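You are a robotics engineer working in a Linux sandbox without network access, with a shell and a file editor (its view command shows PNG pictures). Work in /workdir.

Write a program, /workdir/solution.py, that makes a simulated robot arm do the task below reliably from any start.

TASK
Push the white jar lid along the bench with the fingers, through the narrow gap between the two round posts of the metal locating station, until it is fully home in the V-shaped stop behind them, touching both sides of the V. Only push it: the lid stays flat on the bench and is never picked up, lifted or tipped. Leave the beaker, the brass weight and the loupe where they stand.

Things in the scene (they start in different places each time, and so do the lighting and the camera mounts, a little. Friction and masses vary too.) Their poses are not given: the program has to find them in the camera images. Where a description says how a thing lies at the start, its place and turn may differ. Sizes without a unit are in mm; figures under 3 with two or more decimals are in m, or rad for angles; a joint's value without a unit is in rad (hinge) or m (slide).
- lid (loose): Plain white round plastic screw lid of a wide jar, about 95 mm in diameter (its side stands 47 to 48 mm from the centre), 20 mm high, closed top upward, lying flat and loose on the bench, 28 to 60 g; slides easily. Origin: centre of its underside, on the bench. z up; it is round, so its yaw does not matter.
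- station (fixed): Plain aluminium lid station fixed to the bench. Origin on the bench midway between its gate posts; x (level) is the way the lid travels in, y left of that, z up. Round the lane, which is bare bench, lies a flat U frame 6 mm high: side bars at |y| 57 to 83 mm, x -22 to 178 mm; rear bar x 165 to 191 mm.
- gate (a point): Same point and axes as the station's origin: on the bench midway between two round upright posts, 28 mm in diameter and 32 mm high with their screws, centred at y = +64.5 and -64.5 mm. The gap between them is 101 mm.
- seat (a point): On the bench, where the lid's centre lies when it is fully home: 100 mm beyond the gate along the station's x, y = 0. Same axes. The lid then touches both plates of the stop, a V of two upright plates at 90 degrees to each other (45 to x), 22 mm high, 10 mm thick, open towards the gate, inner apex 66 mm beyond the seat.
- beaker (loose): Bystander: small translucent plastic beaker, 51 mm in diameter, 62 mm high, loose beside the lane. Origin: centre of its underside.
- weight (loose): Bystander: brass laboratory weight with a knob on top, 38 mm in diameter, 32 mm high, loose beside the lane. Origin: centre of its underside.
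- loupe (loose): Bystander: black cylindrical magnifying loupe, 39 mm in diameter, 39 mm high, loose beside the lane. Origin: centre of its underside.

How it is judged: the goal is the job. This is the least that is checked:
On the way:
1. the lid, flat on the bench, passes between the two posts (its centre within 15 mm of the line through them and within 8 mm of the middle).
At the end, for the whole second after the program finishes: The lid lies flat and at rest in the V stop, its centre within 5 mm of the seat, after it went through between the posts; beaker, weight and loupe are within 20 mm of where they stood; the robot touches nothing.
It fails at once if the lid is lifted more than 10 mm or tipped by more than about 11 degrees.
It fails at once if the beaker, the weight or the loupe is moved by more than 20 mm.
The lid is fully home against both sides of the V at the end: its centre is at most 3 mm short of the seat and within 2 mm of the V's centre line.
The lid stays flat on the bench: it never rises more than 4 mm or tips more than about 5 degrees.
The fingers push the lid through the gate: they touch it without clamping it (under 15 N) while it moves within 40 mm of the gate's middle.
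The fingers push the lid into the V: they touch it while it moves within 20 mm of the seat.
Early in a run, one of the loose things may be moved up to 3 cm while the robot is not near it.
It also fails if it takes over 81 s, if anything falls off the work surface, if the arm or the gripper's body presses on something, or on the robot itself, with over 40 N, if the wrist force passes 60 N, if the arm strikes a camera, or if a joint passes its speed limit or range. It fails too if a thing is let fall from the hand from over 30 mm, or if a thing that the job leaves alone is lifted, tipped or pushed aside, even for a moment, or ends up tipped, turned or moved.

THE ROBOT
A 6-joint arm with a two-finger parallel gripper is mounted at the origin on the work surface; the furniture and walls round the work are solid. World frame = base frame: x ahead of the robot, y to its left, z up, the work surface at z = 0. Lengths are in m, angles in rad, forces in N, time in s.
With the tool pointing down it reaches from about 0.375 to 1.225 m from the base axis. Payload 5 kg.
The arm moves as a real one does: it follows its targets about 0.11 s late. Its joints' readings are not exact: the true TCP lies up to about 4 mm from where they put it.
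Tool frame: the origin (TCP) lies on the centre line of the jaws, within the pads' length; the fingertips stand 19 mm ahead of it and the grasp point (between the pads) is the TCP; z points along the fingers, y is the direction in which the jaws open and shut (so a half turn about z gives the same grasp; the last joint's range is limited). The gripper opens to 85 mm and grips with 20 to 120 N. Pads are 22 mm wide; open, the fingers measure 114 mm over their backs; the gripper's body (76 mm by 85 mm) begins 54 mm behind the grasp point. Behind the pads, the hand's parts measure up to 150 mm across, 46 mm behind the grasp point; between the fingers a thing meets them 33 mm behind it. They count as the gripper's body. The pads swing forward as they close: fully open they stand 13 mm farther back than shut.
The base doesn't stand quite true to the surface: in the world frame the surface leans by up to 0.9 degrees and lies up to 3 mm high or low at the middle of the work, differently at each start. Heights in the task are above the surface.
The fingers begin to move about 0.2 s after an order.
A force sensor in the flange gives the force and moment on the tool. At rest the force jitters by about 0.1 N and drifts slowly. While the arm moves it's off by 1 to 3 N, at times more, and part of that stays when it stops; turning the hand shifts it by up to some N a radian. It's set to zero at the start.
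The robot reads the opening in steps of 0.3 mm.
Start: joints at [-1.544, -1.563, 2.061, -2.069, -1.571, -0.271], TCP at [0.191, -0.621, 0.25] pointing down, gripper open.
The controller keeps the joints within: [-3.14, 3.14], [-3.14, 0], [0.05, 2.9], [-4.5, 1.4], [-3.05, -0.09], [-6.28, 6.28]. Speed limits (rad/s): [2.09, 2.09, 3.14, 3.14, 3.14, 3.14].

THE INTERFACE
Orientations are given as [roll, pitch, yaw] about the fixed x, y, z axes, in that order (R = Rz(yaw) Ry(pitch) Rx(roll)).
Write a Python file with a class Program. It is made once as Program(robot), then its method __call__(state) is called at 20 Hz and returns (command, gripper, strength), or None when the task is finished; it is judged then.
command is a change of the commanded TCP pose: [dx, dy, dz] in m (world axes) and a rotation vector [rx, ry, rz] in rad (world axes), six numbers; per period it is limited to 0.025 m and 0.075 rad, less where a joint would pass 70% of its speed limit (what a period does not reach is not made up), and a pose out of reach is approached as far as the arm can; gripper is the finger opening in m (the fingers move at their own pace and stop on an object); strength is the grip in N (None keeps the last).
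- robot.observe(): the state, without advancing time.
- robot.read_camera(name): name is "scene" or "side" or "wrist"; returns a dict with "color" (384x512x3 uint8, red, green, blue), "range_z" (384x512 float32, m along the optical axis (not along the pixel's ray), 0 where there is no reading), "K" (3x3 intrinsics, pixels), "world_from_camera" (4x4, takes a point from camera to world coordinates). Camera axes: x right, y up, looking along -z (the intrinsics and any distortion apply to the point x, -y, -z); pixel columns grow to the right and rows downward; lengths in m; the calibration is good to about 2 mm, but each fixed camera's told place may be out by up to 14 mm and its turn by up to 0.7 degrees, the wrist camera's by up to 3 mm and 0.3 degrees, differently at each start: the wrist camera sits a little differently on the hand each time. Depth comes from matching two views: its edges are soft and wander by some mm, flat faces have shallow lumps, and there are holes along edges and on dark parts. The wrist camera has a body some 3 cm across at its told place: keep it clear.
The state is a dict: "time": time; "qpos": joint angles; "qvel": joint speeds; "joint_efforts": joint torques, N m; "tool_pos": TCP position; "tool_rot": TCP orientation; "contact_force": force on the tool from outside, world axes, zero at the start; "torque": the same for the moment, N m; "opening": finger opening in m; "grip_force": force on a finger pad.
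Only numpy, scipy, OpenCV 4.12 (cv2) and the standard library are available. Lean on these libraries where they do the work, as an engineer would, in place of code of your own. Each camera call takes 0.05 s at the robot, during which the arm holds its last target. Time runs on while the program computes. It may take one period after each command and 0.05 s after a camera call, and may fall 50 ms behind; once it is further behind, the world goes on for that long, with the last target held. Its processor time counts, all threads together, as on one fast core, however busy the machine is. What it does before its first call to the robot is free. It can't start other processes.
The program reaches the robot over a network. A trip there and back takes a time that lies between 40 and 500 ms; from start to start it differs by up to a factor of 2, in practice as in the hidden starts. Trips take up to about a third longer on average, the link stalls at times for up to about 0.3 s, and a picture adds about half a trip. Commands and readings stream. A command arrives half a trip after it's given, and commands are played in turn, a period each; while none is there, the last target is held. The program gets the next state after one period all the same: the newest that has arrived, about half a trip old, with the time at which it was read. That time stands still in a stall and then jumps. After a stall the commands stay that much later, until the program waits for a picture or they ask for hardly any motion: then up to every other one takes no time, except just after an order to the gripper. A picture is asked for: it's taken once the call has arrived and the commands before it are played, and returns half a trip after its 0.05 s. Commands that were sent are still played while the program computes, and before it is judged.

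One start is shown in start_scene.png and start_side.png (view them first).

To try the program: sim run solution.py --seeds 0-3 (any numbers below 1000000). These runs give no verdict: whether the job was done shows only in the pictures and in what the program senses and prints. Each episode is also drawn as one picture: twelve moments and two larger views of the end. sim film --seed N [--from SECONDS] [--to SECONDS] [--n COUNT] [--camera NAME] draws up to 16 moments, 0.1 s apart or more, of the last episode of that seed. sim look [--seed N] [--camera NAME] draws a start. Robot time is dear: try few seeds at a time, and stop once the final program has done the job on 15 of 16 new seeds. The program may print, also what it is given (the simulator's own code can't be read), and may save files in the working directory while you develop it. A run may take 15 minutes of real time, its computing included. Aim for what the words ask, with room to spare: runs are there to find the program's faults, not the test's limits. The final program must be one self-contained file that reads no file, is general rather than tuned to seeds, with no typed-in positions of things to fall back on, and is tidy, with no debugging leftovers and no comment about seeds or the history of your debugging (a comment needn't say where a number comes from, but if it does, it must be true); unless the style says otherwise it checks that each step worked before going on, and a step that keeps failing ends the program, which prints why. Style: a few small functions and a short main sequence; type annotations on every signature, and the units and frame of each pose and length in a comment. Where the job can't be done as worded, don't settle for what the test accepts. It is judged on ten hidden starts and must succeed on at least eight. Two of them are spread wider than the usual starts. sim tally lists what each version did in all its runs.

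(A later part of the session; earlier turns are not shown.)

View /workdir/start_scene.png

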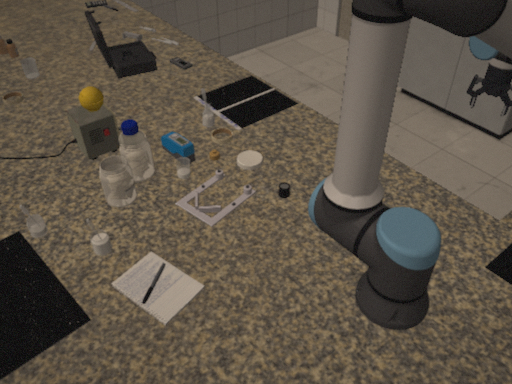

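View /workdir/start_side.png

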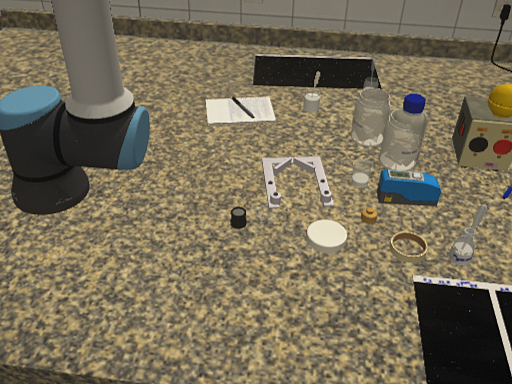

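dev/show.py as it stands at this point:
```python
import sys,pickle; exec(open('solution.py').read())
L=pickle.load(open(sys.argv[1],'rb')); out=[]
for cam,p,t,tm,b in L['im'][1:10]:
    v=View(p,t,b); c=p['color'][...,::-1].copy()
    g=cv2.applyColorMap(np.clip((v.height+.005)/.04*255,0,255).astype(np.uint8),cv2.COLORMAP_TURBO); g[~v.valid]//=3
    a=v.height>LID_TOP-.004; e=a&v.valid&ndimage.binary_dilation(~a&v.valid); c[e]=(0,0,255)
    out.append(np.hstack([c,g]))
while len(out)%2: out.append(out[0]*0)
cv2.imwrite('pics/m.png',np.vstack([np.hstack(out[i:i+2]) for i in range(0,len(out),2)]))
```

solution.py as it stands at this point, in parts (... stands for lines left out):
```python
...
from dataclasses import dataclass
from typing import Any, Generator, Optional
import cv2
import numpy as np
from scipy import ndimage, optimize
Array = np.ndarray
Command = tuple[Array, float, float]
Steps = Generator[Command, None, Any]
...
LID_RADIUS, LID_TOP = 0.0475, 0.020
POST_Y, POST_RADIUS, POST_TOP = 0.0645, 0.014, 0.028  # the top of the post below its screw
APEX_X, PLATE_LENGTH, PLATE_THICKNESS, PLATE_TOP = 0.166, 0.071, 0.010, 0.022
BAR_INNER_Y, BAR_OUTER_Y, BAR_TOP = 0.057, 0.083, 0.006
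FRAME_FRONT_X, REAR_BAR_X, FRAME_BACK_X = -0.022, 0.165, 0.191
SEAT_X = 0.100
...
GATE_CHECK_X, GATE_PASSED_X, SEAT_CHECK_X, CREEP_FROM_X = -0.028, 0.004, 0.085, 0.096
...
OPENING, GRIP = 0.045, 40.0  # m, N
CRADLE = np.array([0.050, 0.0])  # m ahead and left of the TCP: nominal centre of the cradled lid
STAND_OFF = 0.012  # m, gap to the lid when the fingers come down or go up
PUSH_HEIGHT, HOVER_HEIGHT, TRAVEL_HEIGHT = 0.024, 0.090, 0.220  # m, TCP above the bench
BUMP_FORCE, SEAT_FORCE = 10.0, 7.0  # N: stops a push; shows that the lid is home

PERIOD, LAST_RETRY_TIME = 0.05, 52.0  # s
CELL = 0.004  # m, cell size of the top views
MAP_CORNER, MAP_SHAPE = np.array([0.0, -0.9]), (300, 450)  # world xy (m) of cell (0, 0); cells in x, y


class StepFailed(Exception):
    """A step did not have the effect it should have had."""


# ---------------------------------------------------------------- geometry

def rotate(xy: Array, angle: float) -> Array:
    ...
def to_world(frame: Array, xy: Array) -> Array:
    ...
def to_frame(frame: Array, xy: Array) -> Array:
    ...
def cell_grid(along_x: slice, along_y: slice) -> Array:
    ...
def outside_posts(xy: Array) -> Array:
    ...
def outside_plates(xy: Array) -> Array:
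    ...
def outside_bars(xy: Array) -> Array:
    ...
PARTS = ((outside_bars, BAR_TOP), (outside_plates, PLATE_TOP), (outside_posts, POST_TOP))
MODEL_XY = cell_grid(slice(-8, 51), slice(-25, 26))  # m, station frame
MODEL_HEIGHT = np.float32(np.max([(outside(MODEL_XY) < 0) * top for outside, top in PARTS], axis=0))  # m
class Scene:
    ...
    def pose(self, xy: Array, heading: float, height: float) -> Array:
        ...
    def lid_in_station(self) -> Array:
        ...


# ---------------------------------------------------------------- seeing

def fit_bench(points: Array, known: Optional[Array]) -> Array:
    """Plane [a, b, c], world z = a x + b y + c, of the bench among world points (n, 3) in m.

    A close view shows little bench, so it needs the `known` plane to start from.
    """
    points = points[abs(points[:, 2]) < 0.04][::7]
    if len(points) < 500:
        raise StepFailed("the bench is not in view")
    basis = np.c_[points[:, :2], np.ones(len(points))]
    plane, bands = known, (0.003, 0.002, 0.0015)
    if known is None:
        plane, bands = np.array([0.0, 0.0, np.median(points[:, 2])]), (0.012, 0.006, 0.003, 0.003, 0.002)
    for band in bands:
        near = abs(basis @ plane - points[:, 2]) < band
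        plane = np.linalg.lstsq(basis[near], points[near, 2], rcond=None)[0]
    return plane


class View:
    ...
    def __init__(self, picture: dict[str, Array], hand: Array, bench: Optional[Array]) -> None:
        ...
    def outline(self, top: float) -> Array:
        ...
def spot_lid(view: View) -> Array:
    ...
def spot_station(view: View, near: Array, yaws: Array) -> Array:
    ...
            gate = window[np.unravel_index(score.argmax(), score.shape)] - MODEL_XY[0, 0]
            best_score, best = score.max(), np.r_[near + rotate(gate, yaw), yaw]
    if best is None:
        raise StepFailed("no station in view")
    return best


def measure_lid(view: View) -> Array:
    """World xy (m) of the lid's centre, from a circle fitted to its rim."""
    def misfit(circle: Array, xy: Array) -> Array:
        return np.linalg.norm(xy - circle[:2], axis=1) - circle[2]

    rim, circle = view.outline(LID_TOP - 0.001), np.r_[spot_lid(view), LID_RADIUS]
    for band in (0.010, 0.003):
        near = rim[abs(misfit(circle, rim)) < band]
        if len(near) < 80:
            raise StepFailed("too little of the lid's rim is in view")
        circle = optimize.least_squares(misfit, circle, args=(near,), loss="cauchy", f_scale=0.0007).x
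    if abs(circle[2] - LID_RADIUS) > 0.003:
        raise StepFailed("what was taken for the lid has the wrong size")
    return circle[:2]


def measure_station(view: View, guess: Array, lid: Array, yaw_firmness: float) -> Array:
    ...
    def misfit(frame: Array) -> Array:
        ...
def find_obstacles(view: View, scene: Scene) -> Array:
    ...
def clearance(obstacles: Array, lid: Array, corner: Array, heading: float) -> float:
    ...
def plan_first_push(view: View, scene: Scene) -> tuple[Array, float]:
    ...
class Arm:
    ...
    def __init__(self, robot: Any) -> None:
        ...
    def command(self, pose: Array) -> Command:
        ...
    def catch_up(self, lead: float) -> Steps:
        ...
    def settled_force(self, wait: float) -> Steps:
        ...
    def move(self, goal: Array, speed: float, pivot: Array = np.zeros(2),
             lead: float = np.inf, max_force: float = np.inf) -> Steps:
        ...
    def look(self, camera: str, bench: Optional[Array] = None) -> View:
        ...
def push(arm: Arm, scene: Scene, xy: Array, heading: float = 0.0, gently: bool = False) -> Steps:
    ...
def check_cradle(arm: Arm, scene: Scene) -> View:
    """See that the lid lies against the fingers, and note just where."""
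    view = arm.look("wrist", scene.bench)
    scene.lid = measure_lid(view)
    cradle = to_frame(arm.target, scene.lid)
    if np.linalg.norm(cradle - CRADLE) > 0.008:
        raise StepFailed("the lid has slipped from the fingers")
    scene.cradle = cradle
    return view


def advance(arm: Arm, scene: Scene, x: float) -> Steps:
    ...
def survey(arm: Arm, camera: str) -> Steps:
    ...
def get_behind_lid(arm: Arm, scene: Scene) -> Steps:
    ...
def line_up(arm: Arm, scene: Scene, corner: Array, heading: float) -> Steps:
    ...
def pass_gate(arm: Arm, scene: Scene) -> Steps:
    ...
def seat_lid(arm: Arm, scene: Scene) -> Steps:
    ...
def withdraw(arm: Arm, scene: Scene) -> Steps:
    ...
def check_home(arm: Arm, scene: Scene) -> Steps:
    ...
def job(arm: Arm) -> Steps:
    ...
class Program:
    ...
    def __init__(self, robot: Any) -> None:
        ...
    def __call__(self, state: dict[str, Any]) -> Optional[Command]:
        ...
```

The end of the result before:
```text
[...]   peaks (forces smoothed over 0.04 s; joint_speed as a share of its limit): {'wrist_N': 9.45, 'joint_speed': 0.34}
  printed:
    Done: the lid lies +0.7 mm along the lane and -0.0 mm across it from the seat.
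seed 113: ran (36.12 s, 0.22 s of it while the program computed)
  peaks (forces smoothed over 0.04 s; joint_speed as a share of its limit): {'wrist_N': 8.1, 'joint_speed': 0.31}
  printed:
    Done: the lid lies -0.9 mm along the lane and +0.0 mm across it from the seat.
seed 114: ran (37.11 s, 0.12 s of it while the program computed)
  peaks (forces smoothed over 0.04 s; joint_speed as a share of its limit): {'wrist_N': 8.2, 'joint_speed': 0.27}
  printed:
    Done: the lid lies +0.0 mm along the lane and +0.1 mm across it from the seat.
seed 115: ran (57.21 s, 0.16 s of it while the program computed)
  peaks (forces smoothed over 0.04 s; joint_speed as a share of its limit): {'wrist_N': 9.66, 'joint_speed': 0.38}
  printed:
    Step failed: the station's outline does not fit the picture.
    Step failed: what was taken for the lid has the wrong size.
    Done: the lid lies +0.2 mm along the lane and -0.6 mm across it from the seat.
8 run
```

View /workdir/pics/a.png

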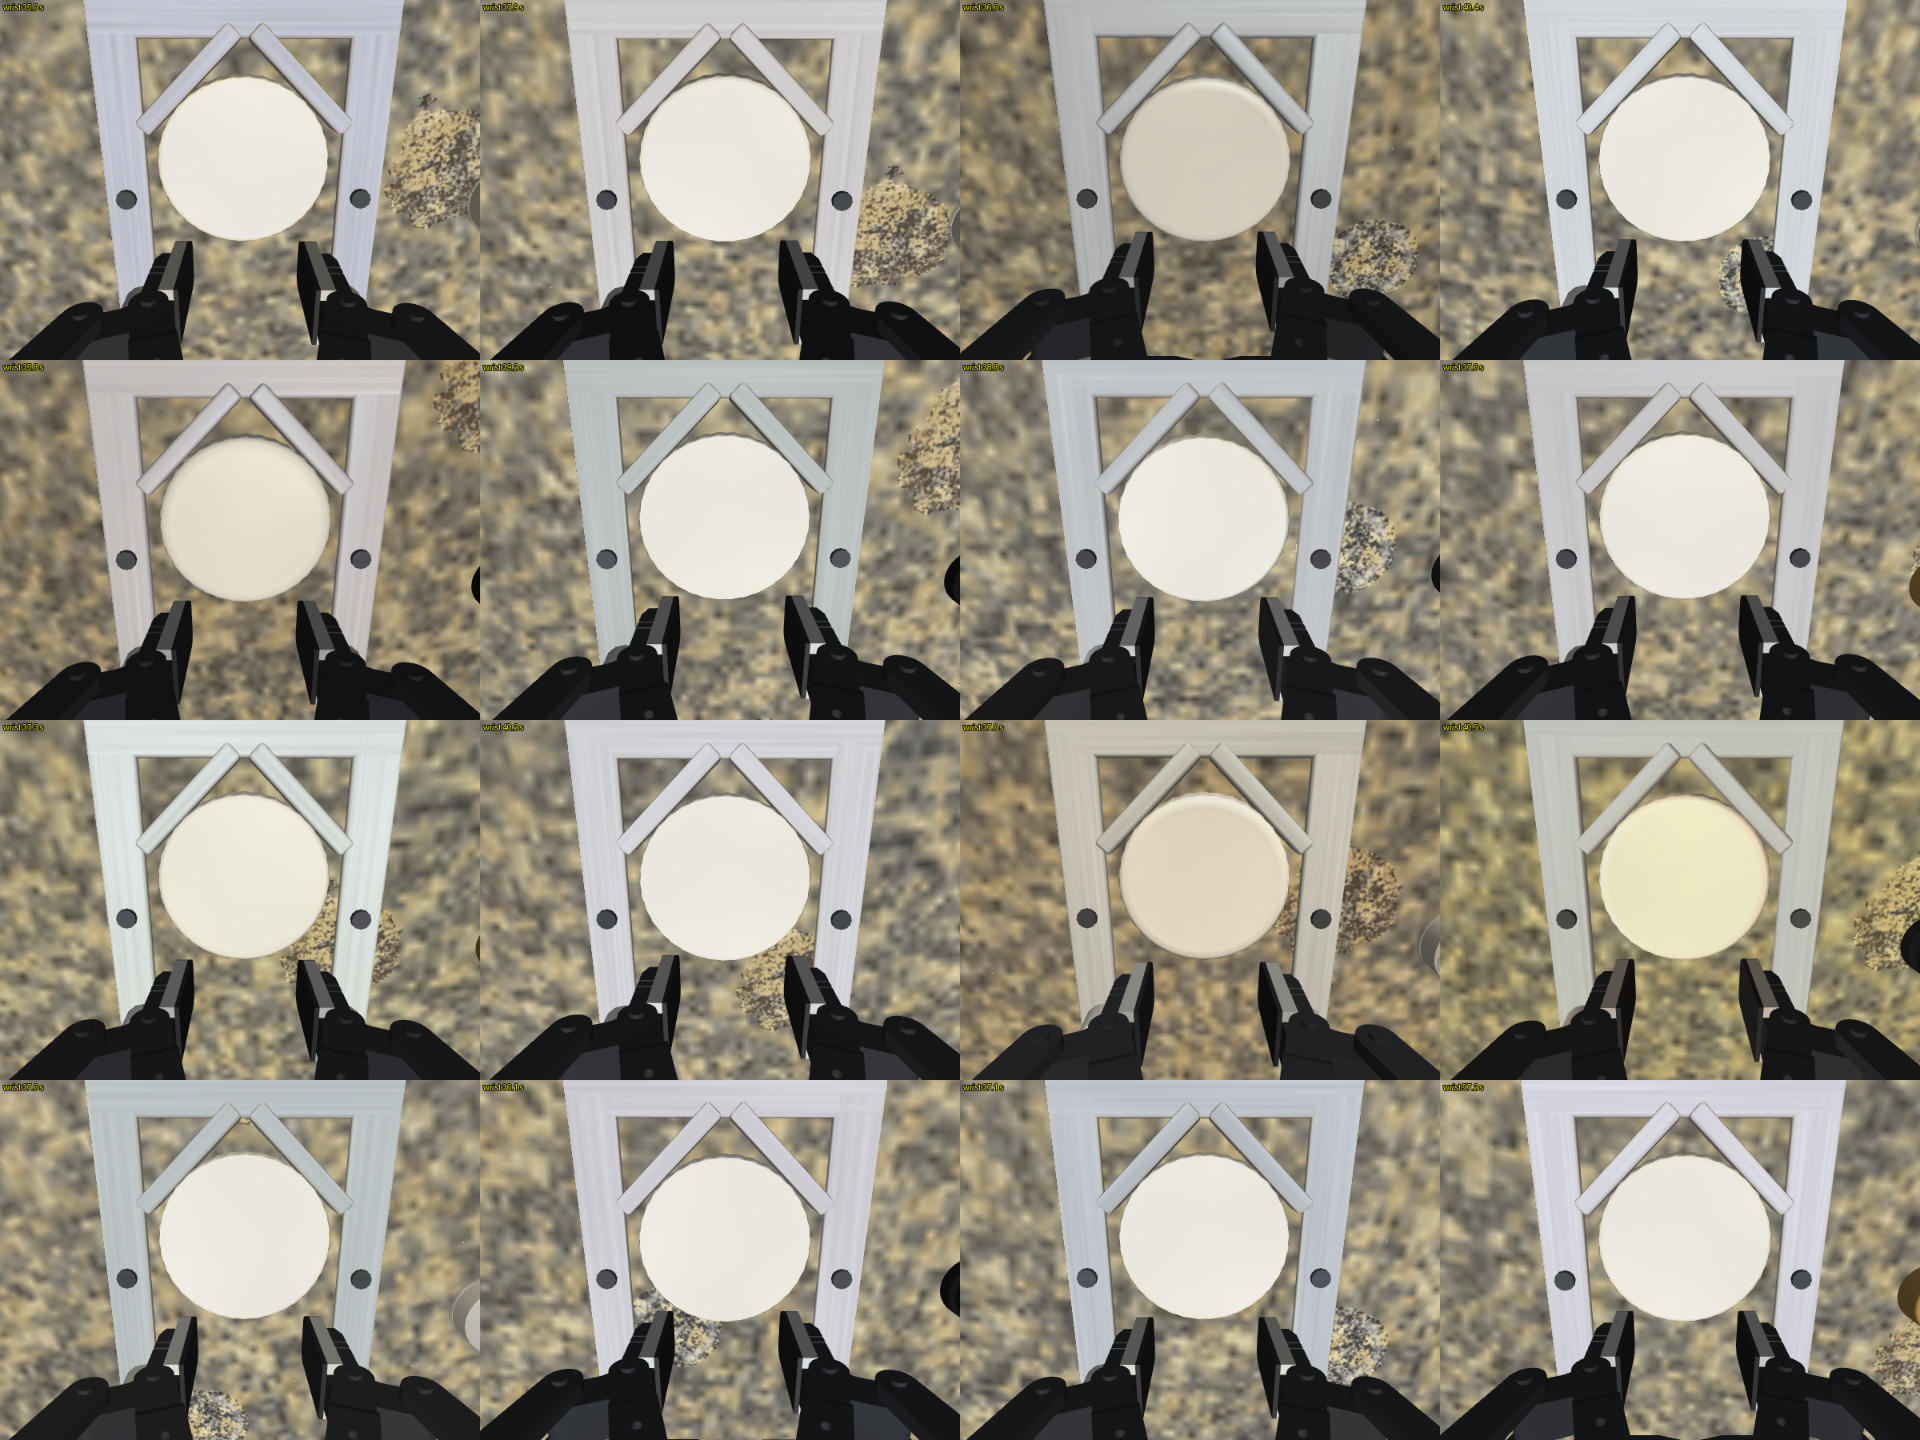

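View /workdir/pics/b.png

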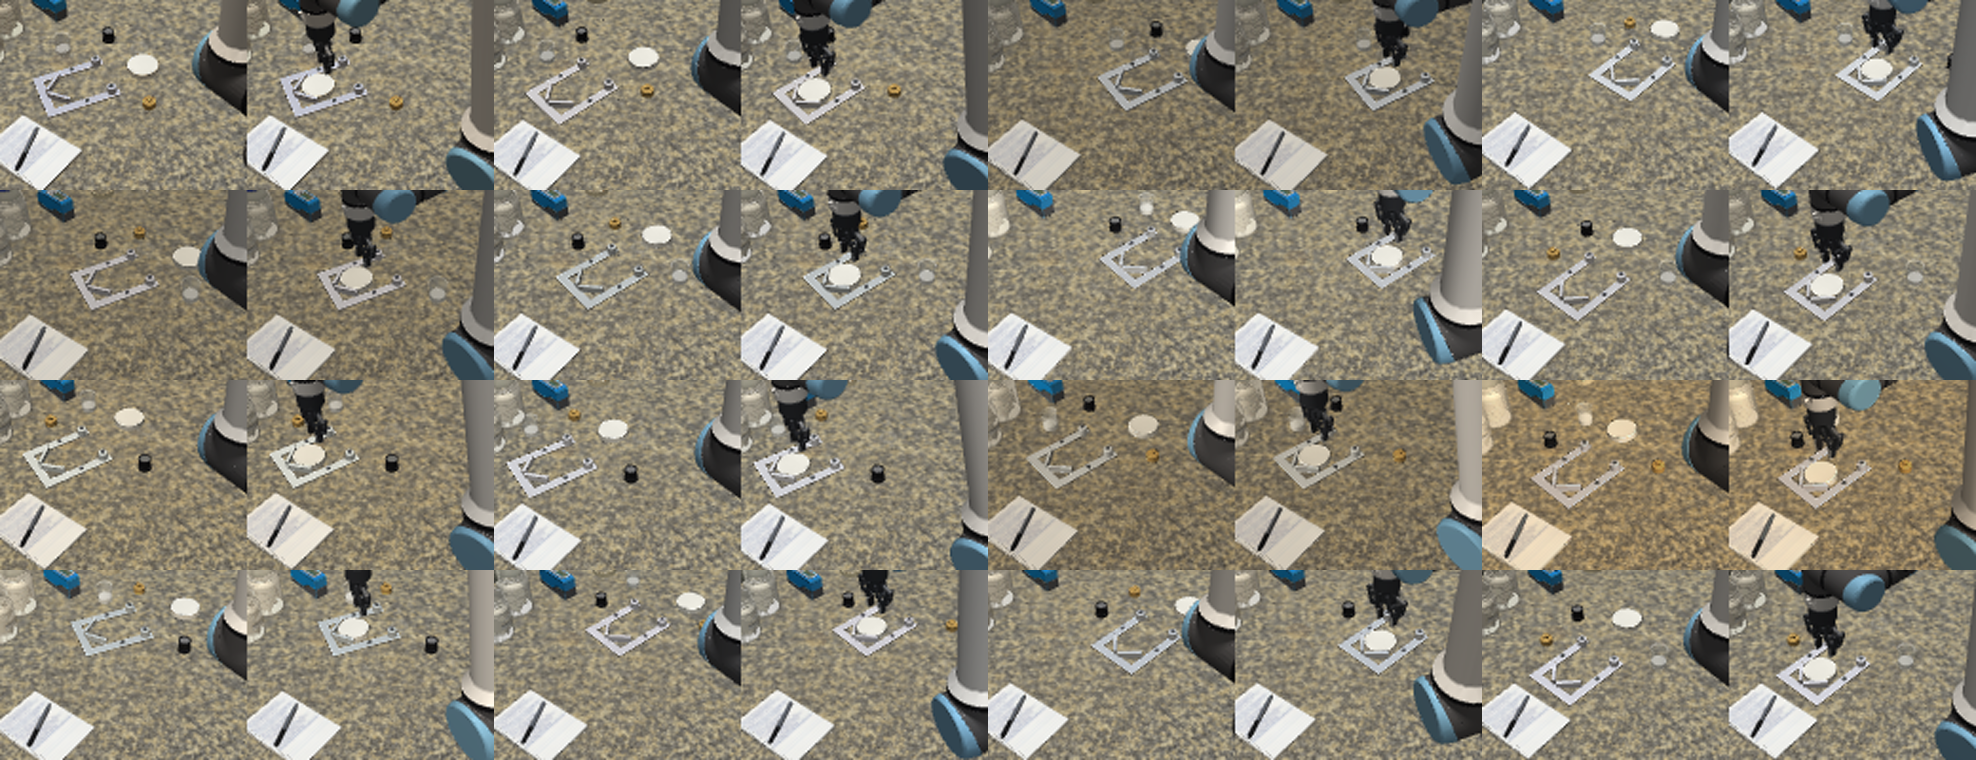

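```bash
cd /workdir; cat solution.py dev/tail.py > dev/run.py; sim run dev/run.py --seeds 115; f=$(ls -t data/r_* | head -1); python3 dev/show.py $f; python3 - $f <<'E'
import sys,pickle; exec(open('solution.py').read())
L=pickle.load(open(sys.argv[1],'rb'))
for cam,p,t,tm,b in L['im'][1:]:
    v=View(p,t,b); c=to_world(t,[.05,0]); print(round(tm,1),round(t[3],3),v.bench.round(4),None if b is None else round(1e3*(v.bench-b)@[*c,1],2))
E
```

View /workdir/pics/m.png

```text
seed 115: ran (57.14 s)
  peaks (forces smoothed over 0.04 s; joint_speed as a share of its limit): {'wrist_N': 8.1, 'joint_speed': 0.39}
  printed:
    station [0.499 0.175 1.76 ] lid [-169.   -40.8] corner [-0.07  0.  ] heading 22 gap 31
    t 18.2 lid [-25.3   3.2] cradle [52.7  0.3] dstation [-1.7 -2.7]
    gate dF 1.5 pad 0.044389718714228366
    t 25.9 lid [84.9 -0.9] cradle [52.6  0.4] dstation [-0.1  1. ]
    seat [[-0.2, -0.3], [-0.1, -0.4], [0.0, -0.4], [0.0, -0.4], [-1.9, -0.4], [-7.8, -0.1]]
    Step failed: the station's outline does not fit the picture.
    station [0.501 0.174 1.76 ] lid [108.6   3.4] corner [0.107 0.003] heading 0 gap -6
    Step failed: the lid has been moved.
    station [0.501 0.174 1.76 ] lid [101.1   1.6] corner [0.099 0.002] heading 0 gap 0
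    seat [[-0.4, -0.4], [-0.5, -0.2], [-0.6, -0.2], [-0.4, -0.3], [-3.3, -0.0], [-8.4, 0.3]]
    Done: the lid lies +0.1 mm along the lane and -0.6 mm across it from the seat.
    log 0.50_0.17_1.8
seed 115 drawn, picture: /workdir/pics/film_31_115.png
1 run
5.3 0.219 [-0.0157  0.0025 -0.0011] None
7.3 0.21 [-0.0144  0.0046  0.0002] 2.18
9.0 0.08 [-0.0152  0.0034  0.0015] 2.84
15.2 0.018 [-0.0155  0.0018  0.0005] -1.34
18.2 0.018 [-0.0155  0.0045 -0.0003] -1.79
25.9 0.019 [-0.0161  0.0036 -0.0009] -2.75
36.8 0.085 [-0.0156  0.0384 -0.0075] 1.2
38.3 0.215 [-0.0186  0.0264 -0.0028] 1.59
40.0 0.085 [-0.0158  0.0025 -0.0011] -3.06
41.6 0.212 [-0.0161  0.0016 -0.0012] -0.61
43.4 0.082 [-0.0158  0.0025 -0.001 ] 0.08
55.3 0.082 [-0.0158  0.0018 -0.001 ] -0.29
```

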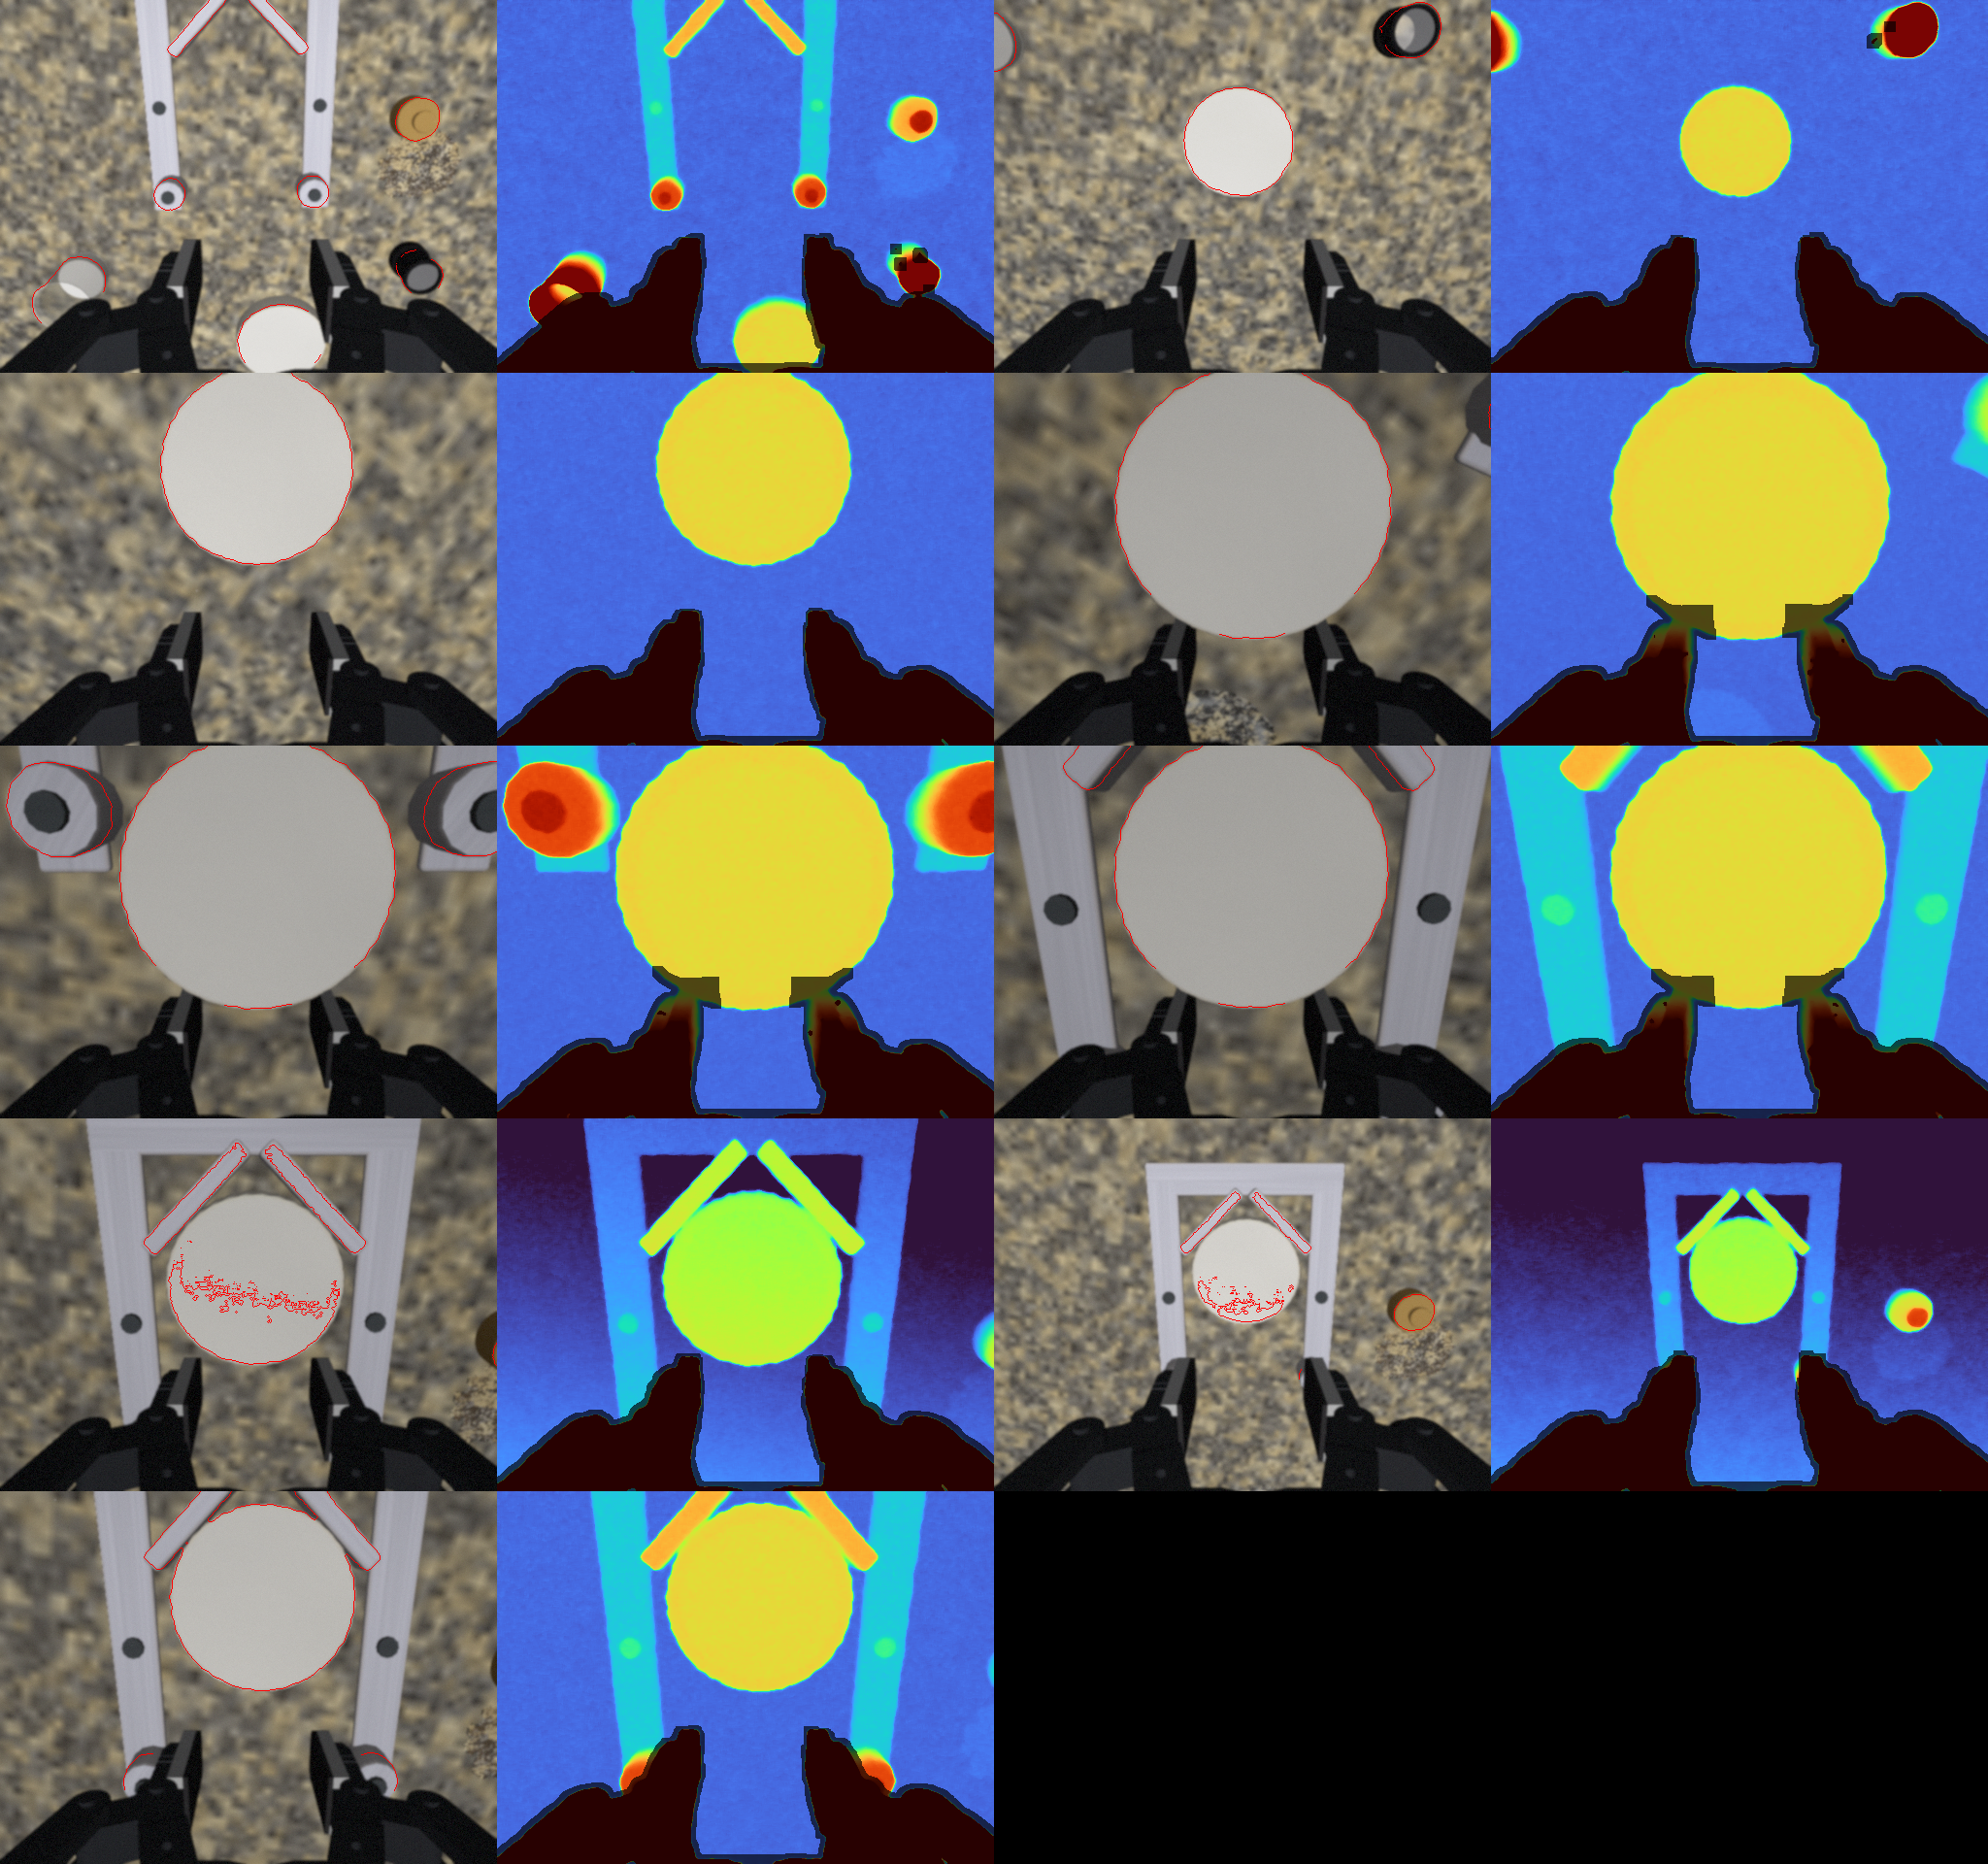

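```bash
cd /workdir; cp solution.py dev/v1.py; python3 - <<'E'
s=open('solution.py').read()
old=s[s.index("    plane, bands = known, (0.003"):s.index("    for band in bands:")]
s=s.replace(old,'''    if known is None:
        plane, bands = np.array([0.0, 0.0, np.median(points[:, 2])]), (0.012, 0.006, 0.003, 0.003, 0.002)
    else:
        lowest = np.percentile(points[:, 2] - basis @ known, 10)
        plane, bands = known + [0.0, 0.0, lowest], (0.002, 0.002, 0.0015)
''')
s=s.replace("    A close view shows little bench, so it needs the `known` plane to start from.\n","    A close view shows little bench: it takes the slope of the `known` plane and starts from the\n    lowest surface, so that the station's flat bars are not taken for the bench.\n")
open('solution.py','w').write(s)
E
cat > dev/t7.py <<'E'
import glob,pickle
N={};O={}; exec(open('solution.py').read(),N); exec(open('dev/v1.py').read(),O); import numpy as np
for name,M in (('old',O),('new',N)):
  n=bad=0; worst=0; hs=[]
  for f in sorted(glob.glob('data/r_*')):
    L=pickle.load(open(f,'rb'))
    if len(L['im'][0])<5: continue
    for cam,p,t,tm,b in L['im'][1:]:
        if b is None: continue
        ref=N['View'](p,t,b); l0=N['measure_lid'](ref); u=np.array([np.cos(t[2]),np.sin(t[2])])
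        if t[3]<.04: hs.append(1e3*(t[3]-ref.bench@[*t[:2],1]))
        for dz,sl in ((0,0),(.006,0),(-.006,0),(.003,.008),(.003,-.008)):
            n+=1
            try:
                v=M['View'](p,t,b+np.r_[sl*u,dz-sl*u@t[:2]]); e=np.linalg.norm(M['measure_lid'](v)-l0)
                bad+= e>.0005 or abs(v.bench[:2]-ref.bench[:2]).max()>.003 or abs(ref.bench[:2]-b[:2]).max()>.008; worst=max(worst,e)
            except M['StepFailed']: bad+=1
  print(name,n,bad,worst,'TCP above bench',min(hs),max(hs))
E
python3 dev/t7.py
```

```text
old 345 172 0.007678508473167903 TCP above bench 24.2244778882985 27.22933498534462
new 345 0 0 TCP above bench 24.2244778882985 27.22933498534462
```

```bash
cd /workdir; sim run solution.py --seeds 200-207 | grep -v -e drawn -e printed
```

```text
seed 200: ran (36.53 s, 0.17 s of it while the program computed)
  peaks (forces smoothed over 0.04 s; joint_speed as a share of its limit): {'wrist_N': 8.74, 'joint_speed': 0.31}
    Done: the lid lies +0.2 mm along the lane and -0.2 mm across it from the seat.
seed 201: ran (33.73 s, 0.22 s of it while the program computed)
  peaks (forces smoothed over 0.04 s; joint_speed as a share of its limit): {'wrist_N': 8.83, 'joint_speed': 0.36}
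    Done: the lid lies -0.8 mm along the lane and -0.0 mm across it from the seat.
seed 202: ran (37.78 s, 0.22 s of it while the program computed)
  peaks (forces smoothed over 0.04 s; joint_speed as a share of its limit): {'wrist_N': 8.73, 'joint_speed': 0.27}
    Done: the lid lies -1.2 mm along the lane and +0.1 mm across it from the seat.
seed 203: ran (38.87 s, 0.22 s of it while the program computed)
  peaks (forces smoothed over 0.04 s; joint_speed as a share of its limit): {'wrist_N': 7.36, 'joint_speed': 0.34}
    Done: the lid lies -0.1 mm along the lane and +0.1 mm across it from the seat.
seed 204: ran (40.03 s, 0.23 s of it while the program computed)
  peaks (forces smoothed over 0.04 s; joint_speed as a share of its limit): {'wrist_N': 8.48, 'joint_speed': 0.36}
    Done: the lid lies +0.4 mm along the lane and +0.3 mm across it from the seat.
seed 205: ran (37.93 s, 0.18 s of it while the program computed)
  peaks (forces smoothed over 0.04 s; joint_speed as a share of its limit): {'wrist_N': 8.29, 'joint_speed': 0.37}
    Done: the lid lies -0.7 mm along the lane and +0.0 mm across it from the seat.
seed 206: ran (37.23 s, 0.23 s of it while the program computed)
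  peaks (forces smoothed over 0.04 s; joint_speed as a share of its limit): {'wrist_N': 8.79, 'joint_speed': 0.33}
    Done: the lid lies -0.8 mm along the lane and +0.1 mm across it from the seat.
seed 207: ran (39.01 s, 0.32 s of it while the program computed)
  peaks (forces smoothed over 0.04 s; joint_speed as a share of its limit): {'wrist_N': 8.78, 'joint_speed': 0.34}
    Done: the lid lies -0.2 mm along the lane and +0.5 mm across it from the seat.
8 run
```

```bash
cd /workdir; sim run solution.py --seeds 208-215 | grep -v -e drawn -e printed; sim tally; python3 -c "
import cv2,glob,numpy as np
I=[cv2.imread(sorted(glob.glob(f'pics/film_*_{s}.png'))[-1]) for s in range(200,216)]
W=[np.vstack([cv2.resize(i[675:1050,:600],(480,300)),cv2.resize(np.hstack([i[85:185,70:200],i[535:635,970:1100]]),(480,185),interpolation=cv2.INTER_CUBIC)]) for i in I]
cv2.imwrite('pics/a.png',np.vstack([np.hstack(W[k:k+4]) for k in range(0,16,4)]))"; sed -n '/^def seat_lid/,$p' solution.py
```

View /workdir/pics/a.png

```text
seed 208: ran (39.07 s, 0.21 s of it while the program computed)
  peaks (forces smoothed over 0.04 s; joint_speed as a share of its limit): {'wrist_N': 8.94, 'joint_speed': 0.31}
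    Done: the lid lies +0.0 mm along the lane and -0.2 mm across it from the seat.
seed 209: ran (38.68 s, 0.23 s of it while the program computed)
  peaks (forces smoothed over 0.04 s; joint_speed as a share of its limit): {'wrist_N': 8.55, 'joint_speed': 0.37}
    Done: the lid lies +0.6 mm along the lane and -0.2 mm across it from the seat.
seed 210: ran (37.93 s, 0.17 s of it while the program computed)
  peaks (forces smoothed over 0.04 s; joint_speed as a share of its limit): {'wrist_N': 7.36, 'joint_speed': 0.33}
    Done: the lid lies -0.1 mm along the lane and -0.2 mm across it from the seat.
seed 211: ran (37.07 s, 0.22 s of it while the program computed)
  peaks (forces smoothed over 0.04 s; joint_speed as a share of its limit): {'wrist_N': 7.45, 'joint_speed': 0.35}
    Done: the lid lies -1.3 mm along the lane and +0.1 mm across it from the seat.
seed 212: ran (41.56 s, 0.18 s of it while the program computed)
  peaks (forces smoothed over 0.04 s; joint_speed as a share of its limit): {'wrist_N': 8.06, 'joint_speed': 0.27}
    Done: the lid lies +0.0 mm along the lane and +0.1 mm across it from the seat.
seed 213: ran (39.43 s, 0.12 s of it while the program computed)
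  peaks (forces smoothed over 0.04 s; joint_speed as a share of its limit): {'wrist_N': 8.86, 'joint_speed': 0.36}
    Done: the lid lies -0.9 mm along the lane and +0.0 mm across it from the seat.
seed 214: ran (38.33 s, 0.16 s of it while the program computed)
  peaks (forces smoothed over 0.04 s; joint_speed as a share of its limit): {'wrist_N': 8.27, 'joint_speed': 0.36}
    Done: the lid lies +0.7 mm along the lane and -0.1 mm across it from the seat.
seed 215: ran (36.13 s, 0.21 s of it while the program computed)
  peaks (forces smoothed over 0.04 s; joint_speed as a share of its limit): {'wrist_N': 8.82, 'joint_speed': 0.29}
    Done: the lid lies -1.2 mm along the lane and -0.0 mm across it from the seat.
8 run
version 1, dev/grab.py: 1 runs, on seeds 0; peak wrist force 0 N, highest fall 0 mm, largest shift of a thing to be left alone 0 mm
version 2, dev/coarse.py: 2 runs, on seeds 0-1; peak wrist force 2 N, highest fall 0 mm, largest shift of a thing to be left alone 0 mm
version 3, dev/run.py: 1 runs, on seeds 0; peak wrist force 2 N, highest fall 0 mm, largest shift of a thing to be left alone 0 mm
version 4, dev/run.py: 2 runs, on seeds 1-2; peak wrist force 17 N, highest fall 0 mm, largest shift of a thing to be left alone 0 mm
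version 5, dev/run.py: 4 runs, on seeds 3-6; peak wrist force 9 N, highest fall 0 mm, largest shift of a thing to be left alone 0 mm
version 6, dev/runa.py: 1 runs, on seeds 7; peak wrist force 2 N, highest fall 0 mm, largest shift of a thing to be left alone 0 mm
version 7, dev/runb.py: 1 runs, on seeds 8; peak wrist force 8 N, highest fall 0 mm, largest shift of a thing to be left alone 0 mm
version 8, dev/runa.py: 1 runs, on seeds 9; peak wrist force 9 N, highest fall 0 mm, largest shift of a thing to be left alone 0 mm
version 9, dev/runa.py: 1 runs, on seeds 9; peak wrist force 9 N, highest fall 0 mm, largest shift of a thing to be left alone 0 mm
version 10, solution.py: 16 runs, on seeds 100-115; peak wrist force 10 N, highest fall 0 mm, largest shift of a thing to be left alone 0 mm
version 11, dev/run.py: 1 runs, on seeds 115; peak wrist force 8 N, highest fall 0 mm, largest shift of a thing to be left alone 0 mm
version 12, solution.py as it stands: 16 runs, on seeds 200-215; peak wrist force 9 N, highest fall 0 mm, largest shift of a thing to be left alone 0 mm
def seat_lid(arm: Arm, scene: Scene) -> Steps:
    """Push the lid up to the V, then creep on until it bears evenly on both plates."""
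    yield from push(arm, scene, np.array([CREEP_FROM_X, 0.0]), gently=True)
    unloaded = yield from arm.settled_force(0.3)
    load = left = 0.0  # N on the tool: against station x, and along station y
    for _ in range(14):
        # One plate alone pushes the hand sideways; giving way slides the lid along it into the V.
        step = np.clip([(1.4 * SEAT_FORCE - load) * 1e-4, left * 1.5e-4], -0.0004, [0.0008, 0.0004])  # m
        yield arm.command(arm.target + np.r_[rotate(step, scene.station[2]), 0.0, 0.0])
        force = yield from arm.settled_force(0.9)
        load, left = rotate(force - unloaded, -scene.station[2]) * [-1, 1]
        if load > SEAT_FORCE and abs(left) < 0.2 * load:
            return
    raise StepFailed("the lid does not settle in the V")


def withdraw(arm: Arm, scene: Scene) -> Steps:
    """Back the fingers off the lid if they are down, and raise them."""
    height = arm.target[3] - scene.bench @ [*arm.target[:2], 1]
    if height < PUSH_HEIGHT + 0.003:
        scene.lid = to_world(arm.target, scene.cradle)
        yield from arm.move(np.r_[to_world(arm.target, [-STAND_OFF, 0.0]), arm.target[2:]], 0.05)
    if height < HOVER_HEIGHT - 0.003:
        yield from arm.move(arm.target + [0.0, 0.0, 0.0, HOVER_HEIGHT - height], 0.15)


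def check_home(arm: Arm, scene: Scene) -> Steps:
    """Look down on the V and see that the lid lies on the seat."""
    yield from arm.move(scene.pose(np.array([SEAT_X - 0.025, 0.0]), 0.0, HOVER_HEIGHT), 0.15)
    view = arm.look("wrist", scene.bench)
    scene.lid = measure_lid(view)
    scene.station = measure_station(view, scene.station, scene.lid, yaw_firmness=1.0)
    along, aside = (scene.lid_in_station() - [SEAT_X, 0.0]) * 1000  # mm
    report = f"the lid lies {along:+.1f} mm along the lane and {aside:+.1f} mm across it from the seat"
    if abs(along) > 2.5 or abs(aside) > 1.5:
        raise StepFailed(report)
    print(f"Done: {report}.")


def job(arm: Arm) -> Steps:
    """The main sequence. After a failed step the hand withdraws and starts again where the lid lies."""
    scene = None
    for camera in ("side", "scene", "side", "scene"):
        try:
            if scene is None:
                scene = yield from survey(arm, camera)
            corner, heading = yield from get_behind_lid(arm, scene)
            if scene.lid_in_station()[0] < SEAT_CHECK_X + 0.005:
                yield from line_up(arm, scene, corner, heading)
                yield from pass_gate(arm, scene)
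                yield from advance(arm, scene, SEAT_CHECK_X)
            yield from seat_lid(arm, scene)
            yield from withdraw(arm, scene)
            yield from check_home(arm, scene)
            return
        except StepFailed as failure:
            print(f"Step failed: {failure}.")
        if scene is not None:
            yield from withdraw(arm, scene)
        if arm.state["time"] > LAST_RETRY_TIME:
            raise StepFailed("too little time is left for another try")
    raise StepFailed("every try has failed")


class Program:
    """Plays the job, one command each period."""

    def __init__(self, robot: Any) -> None:
        self.arm = Arm(robot)
        self.steps = job(self.arm)

    def __call__(self, state: dict[str, Any]) -> Optional[Command]:
        self.arm.state = state
        try:
            return next(self.steps, None)
        except StepFailed as failure:
            print(f"Giving up: {failure}.")
            return None
```

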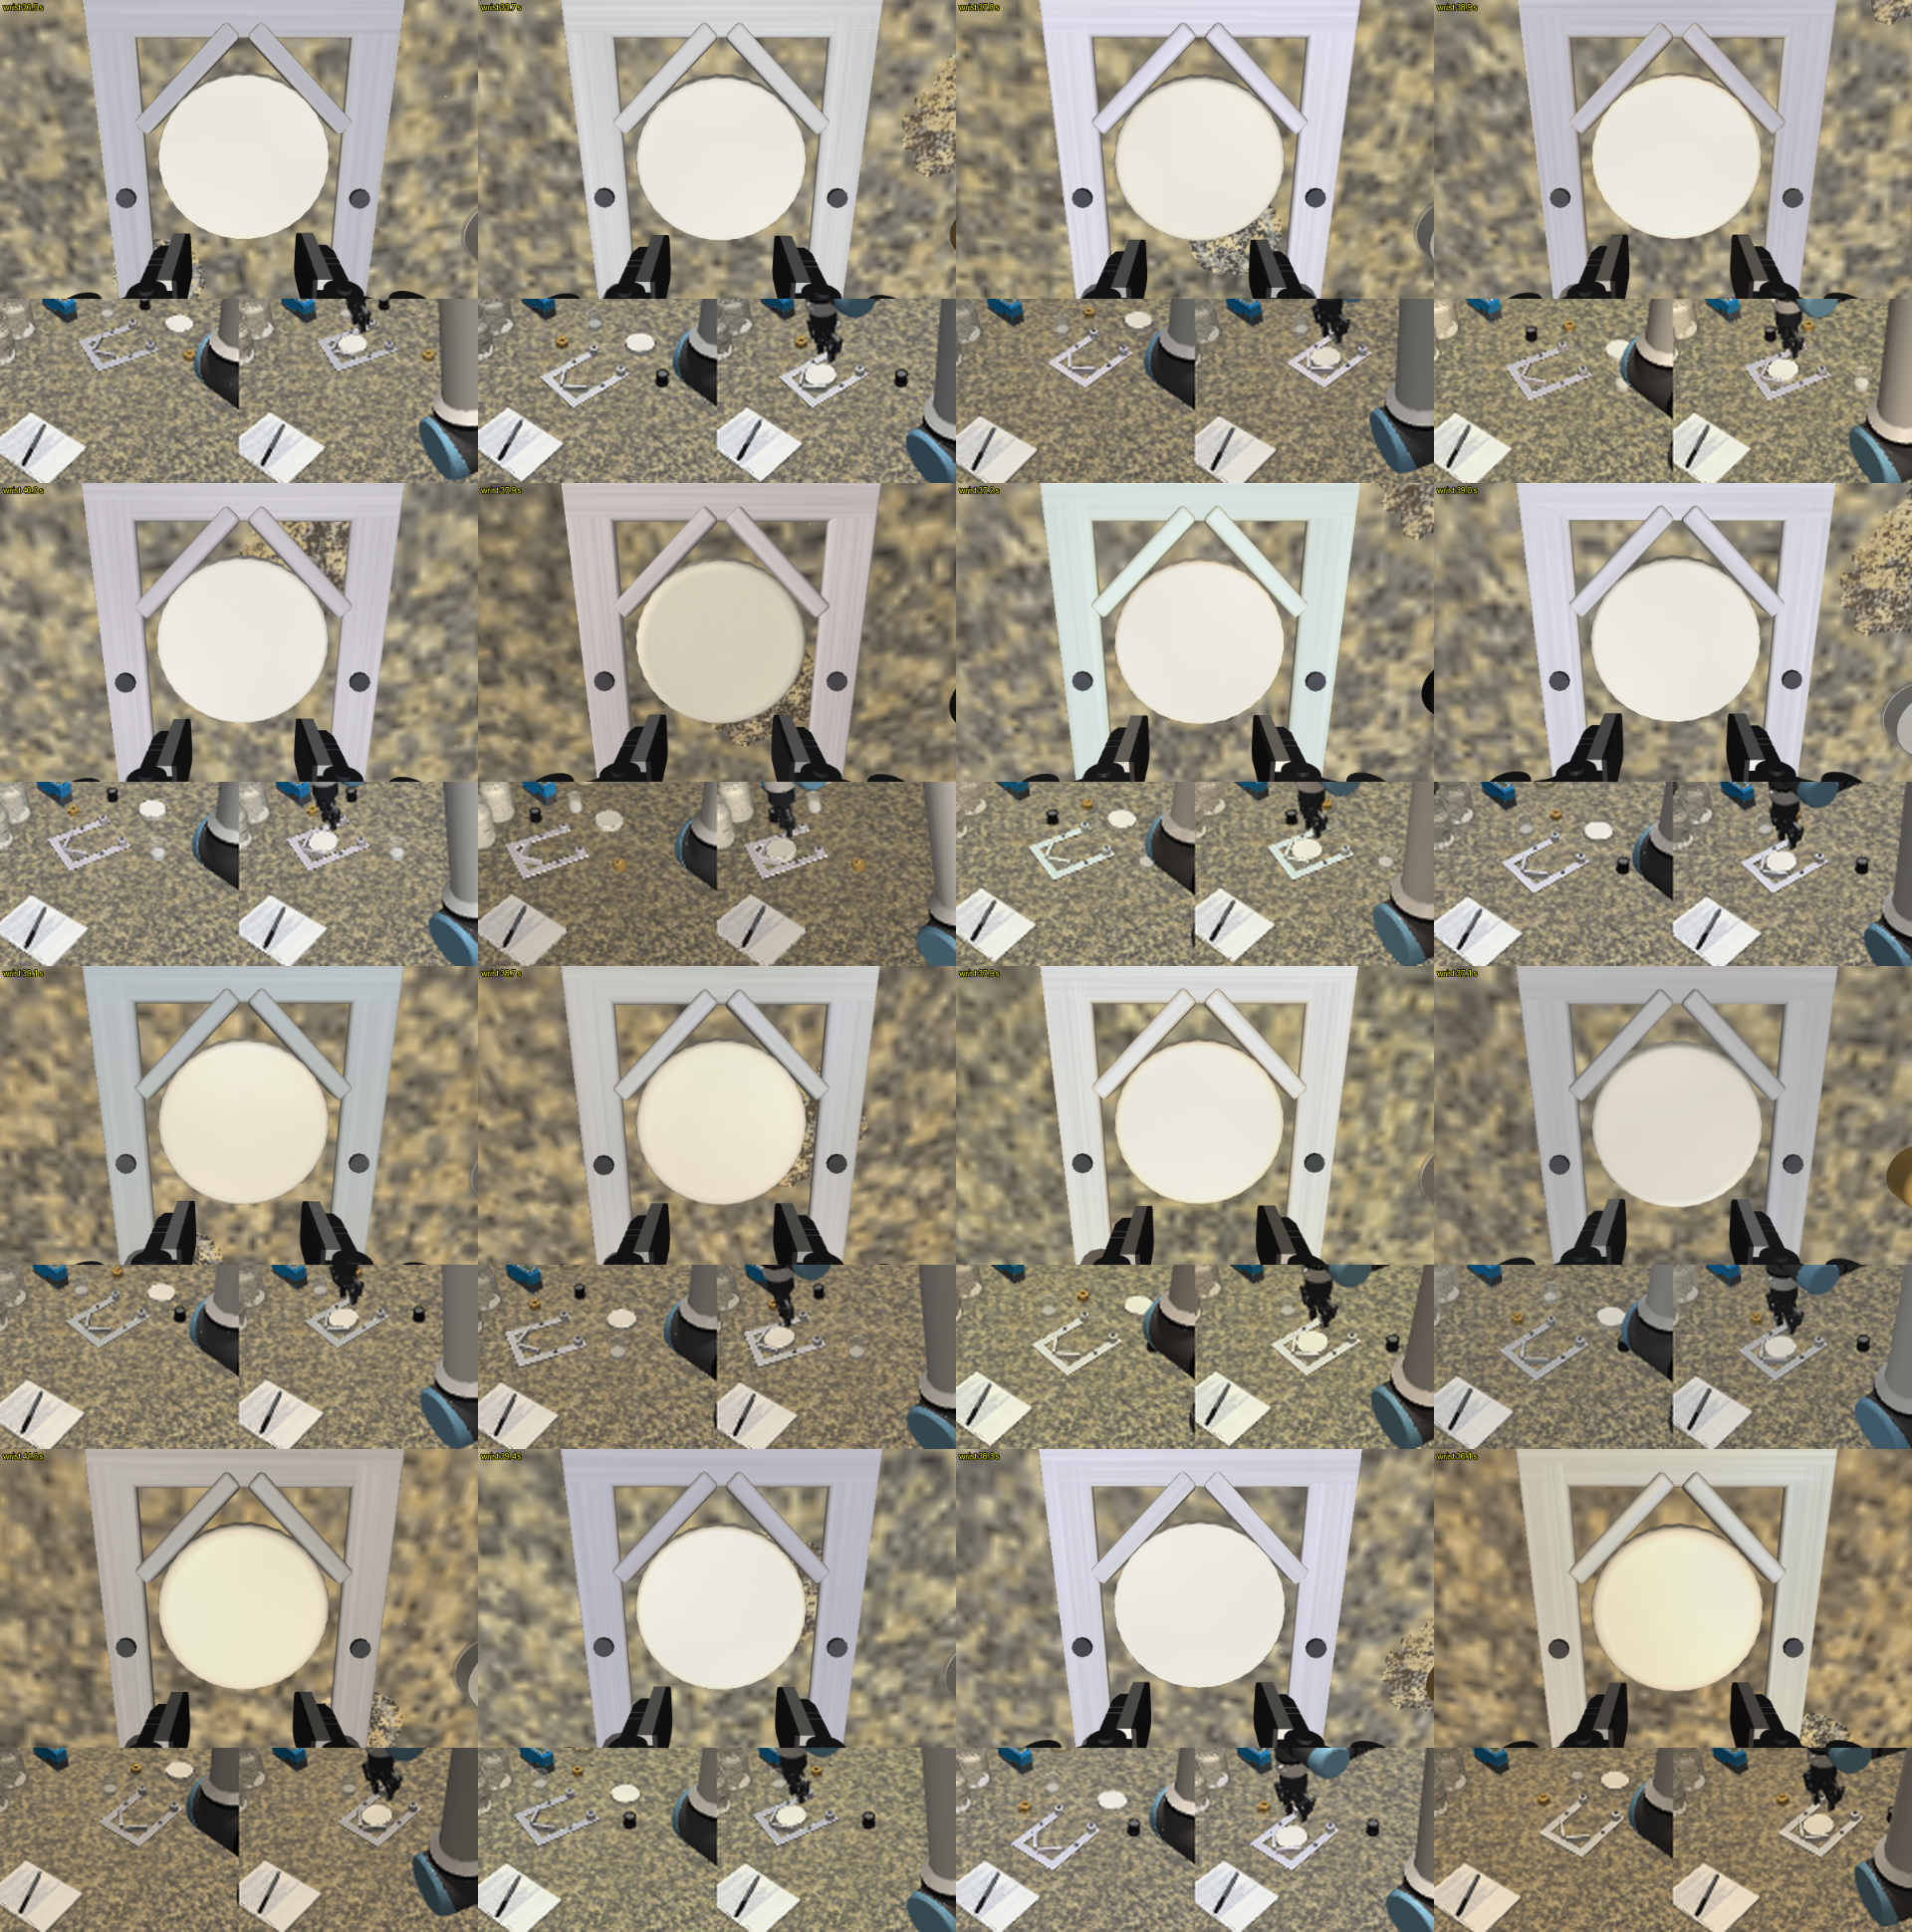

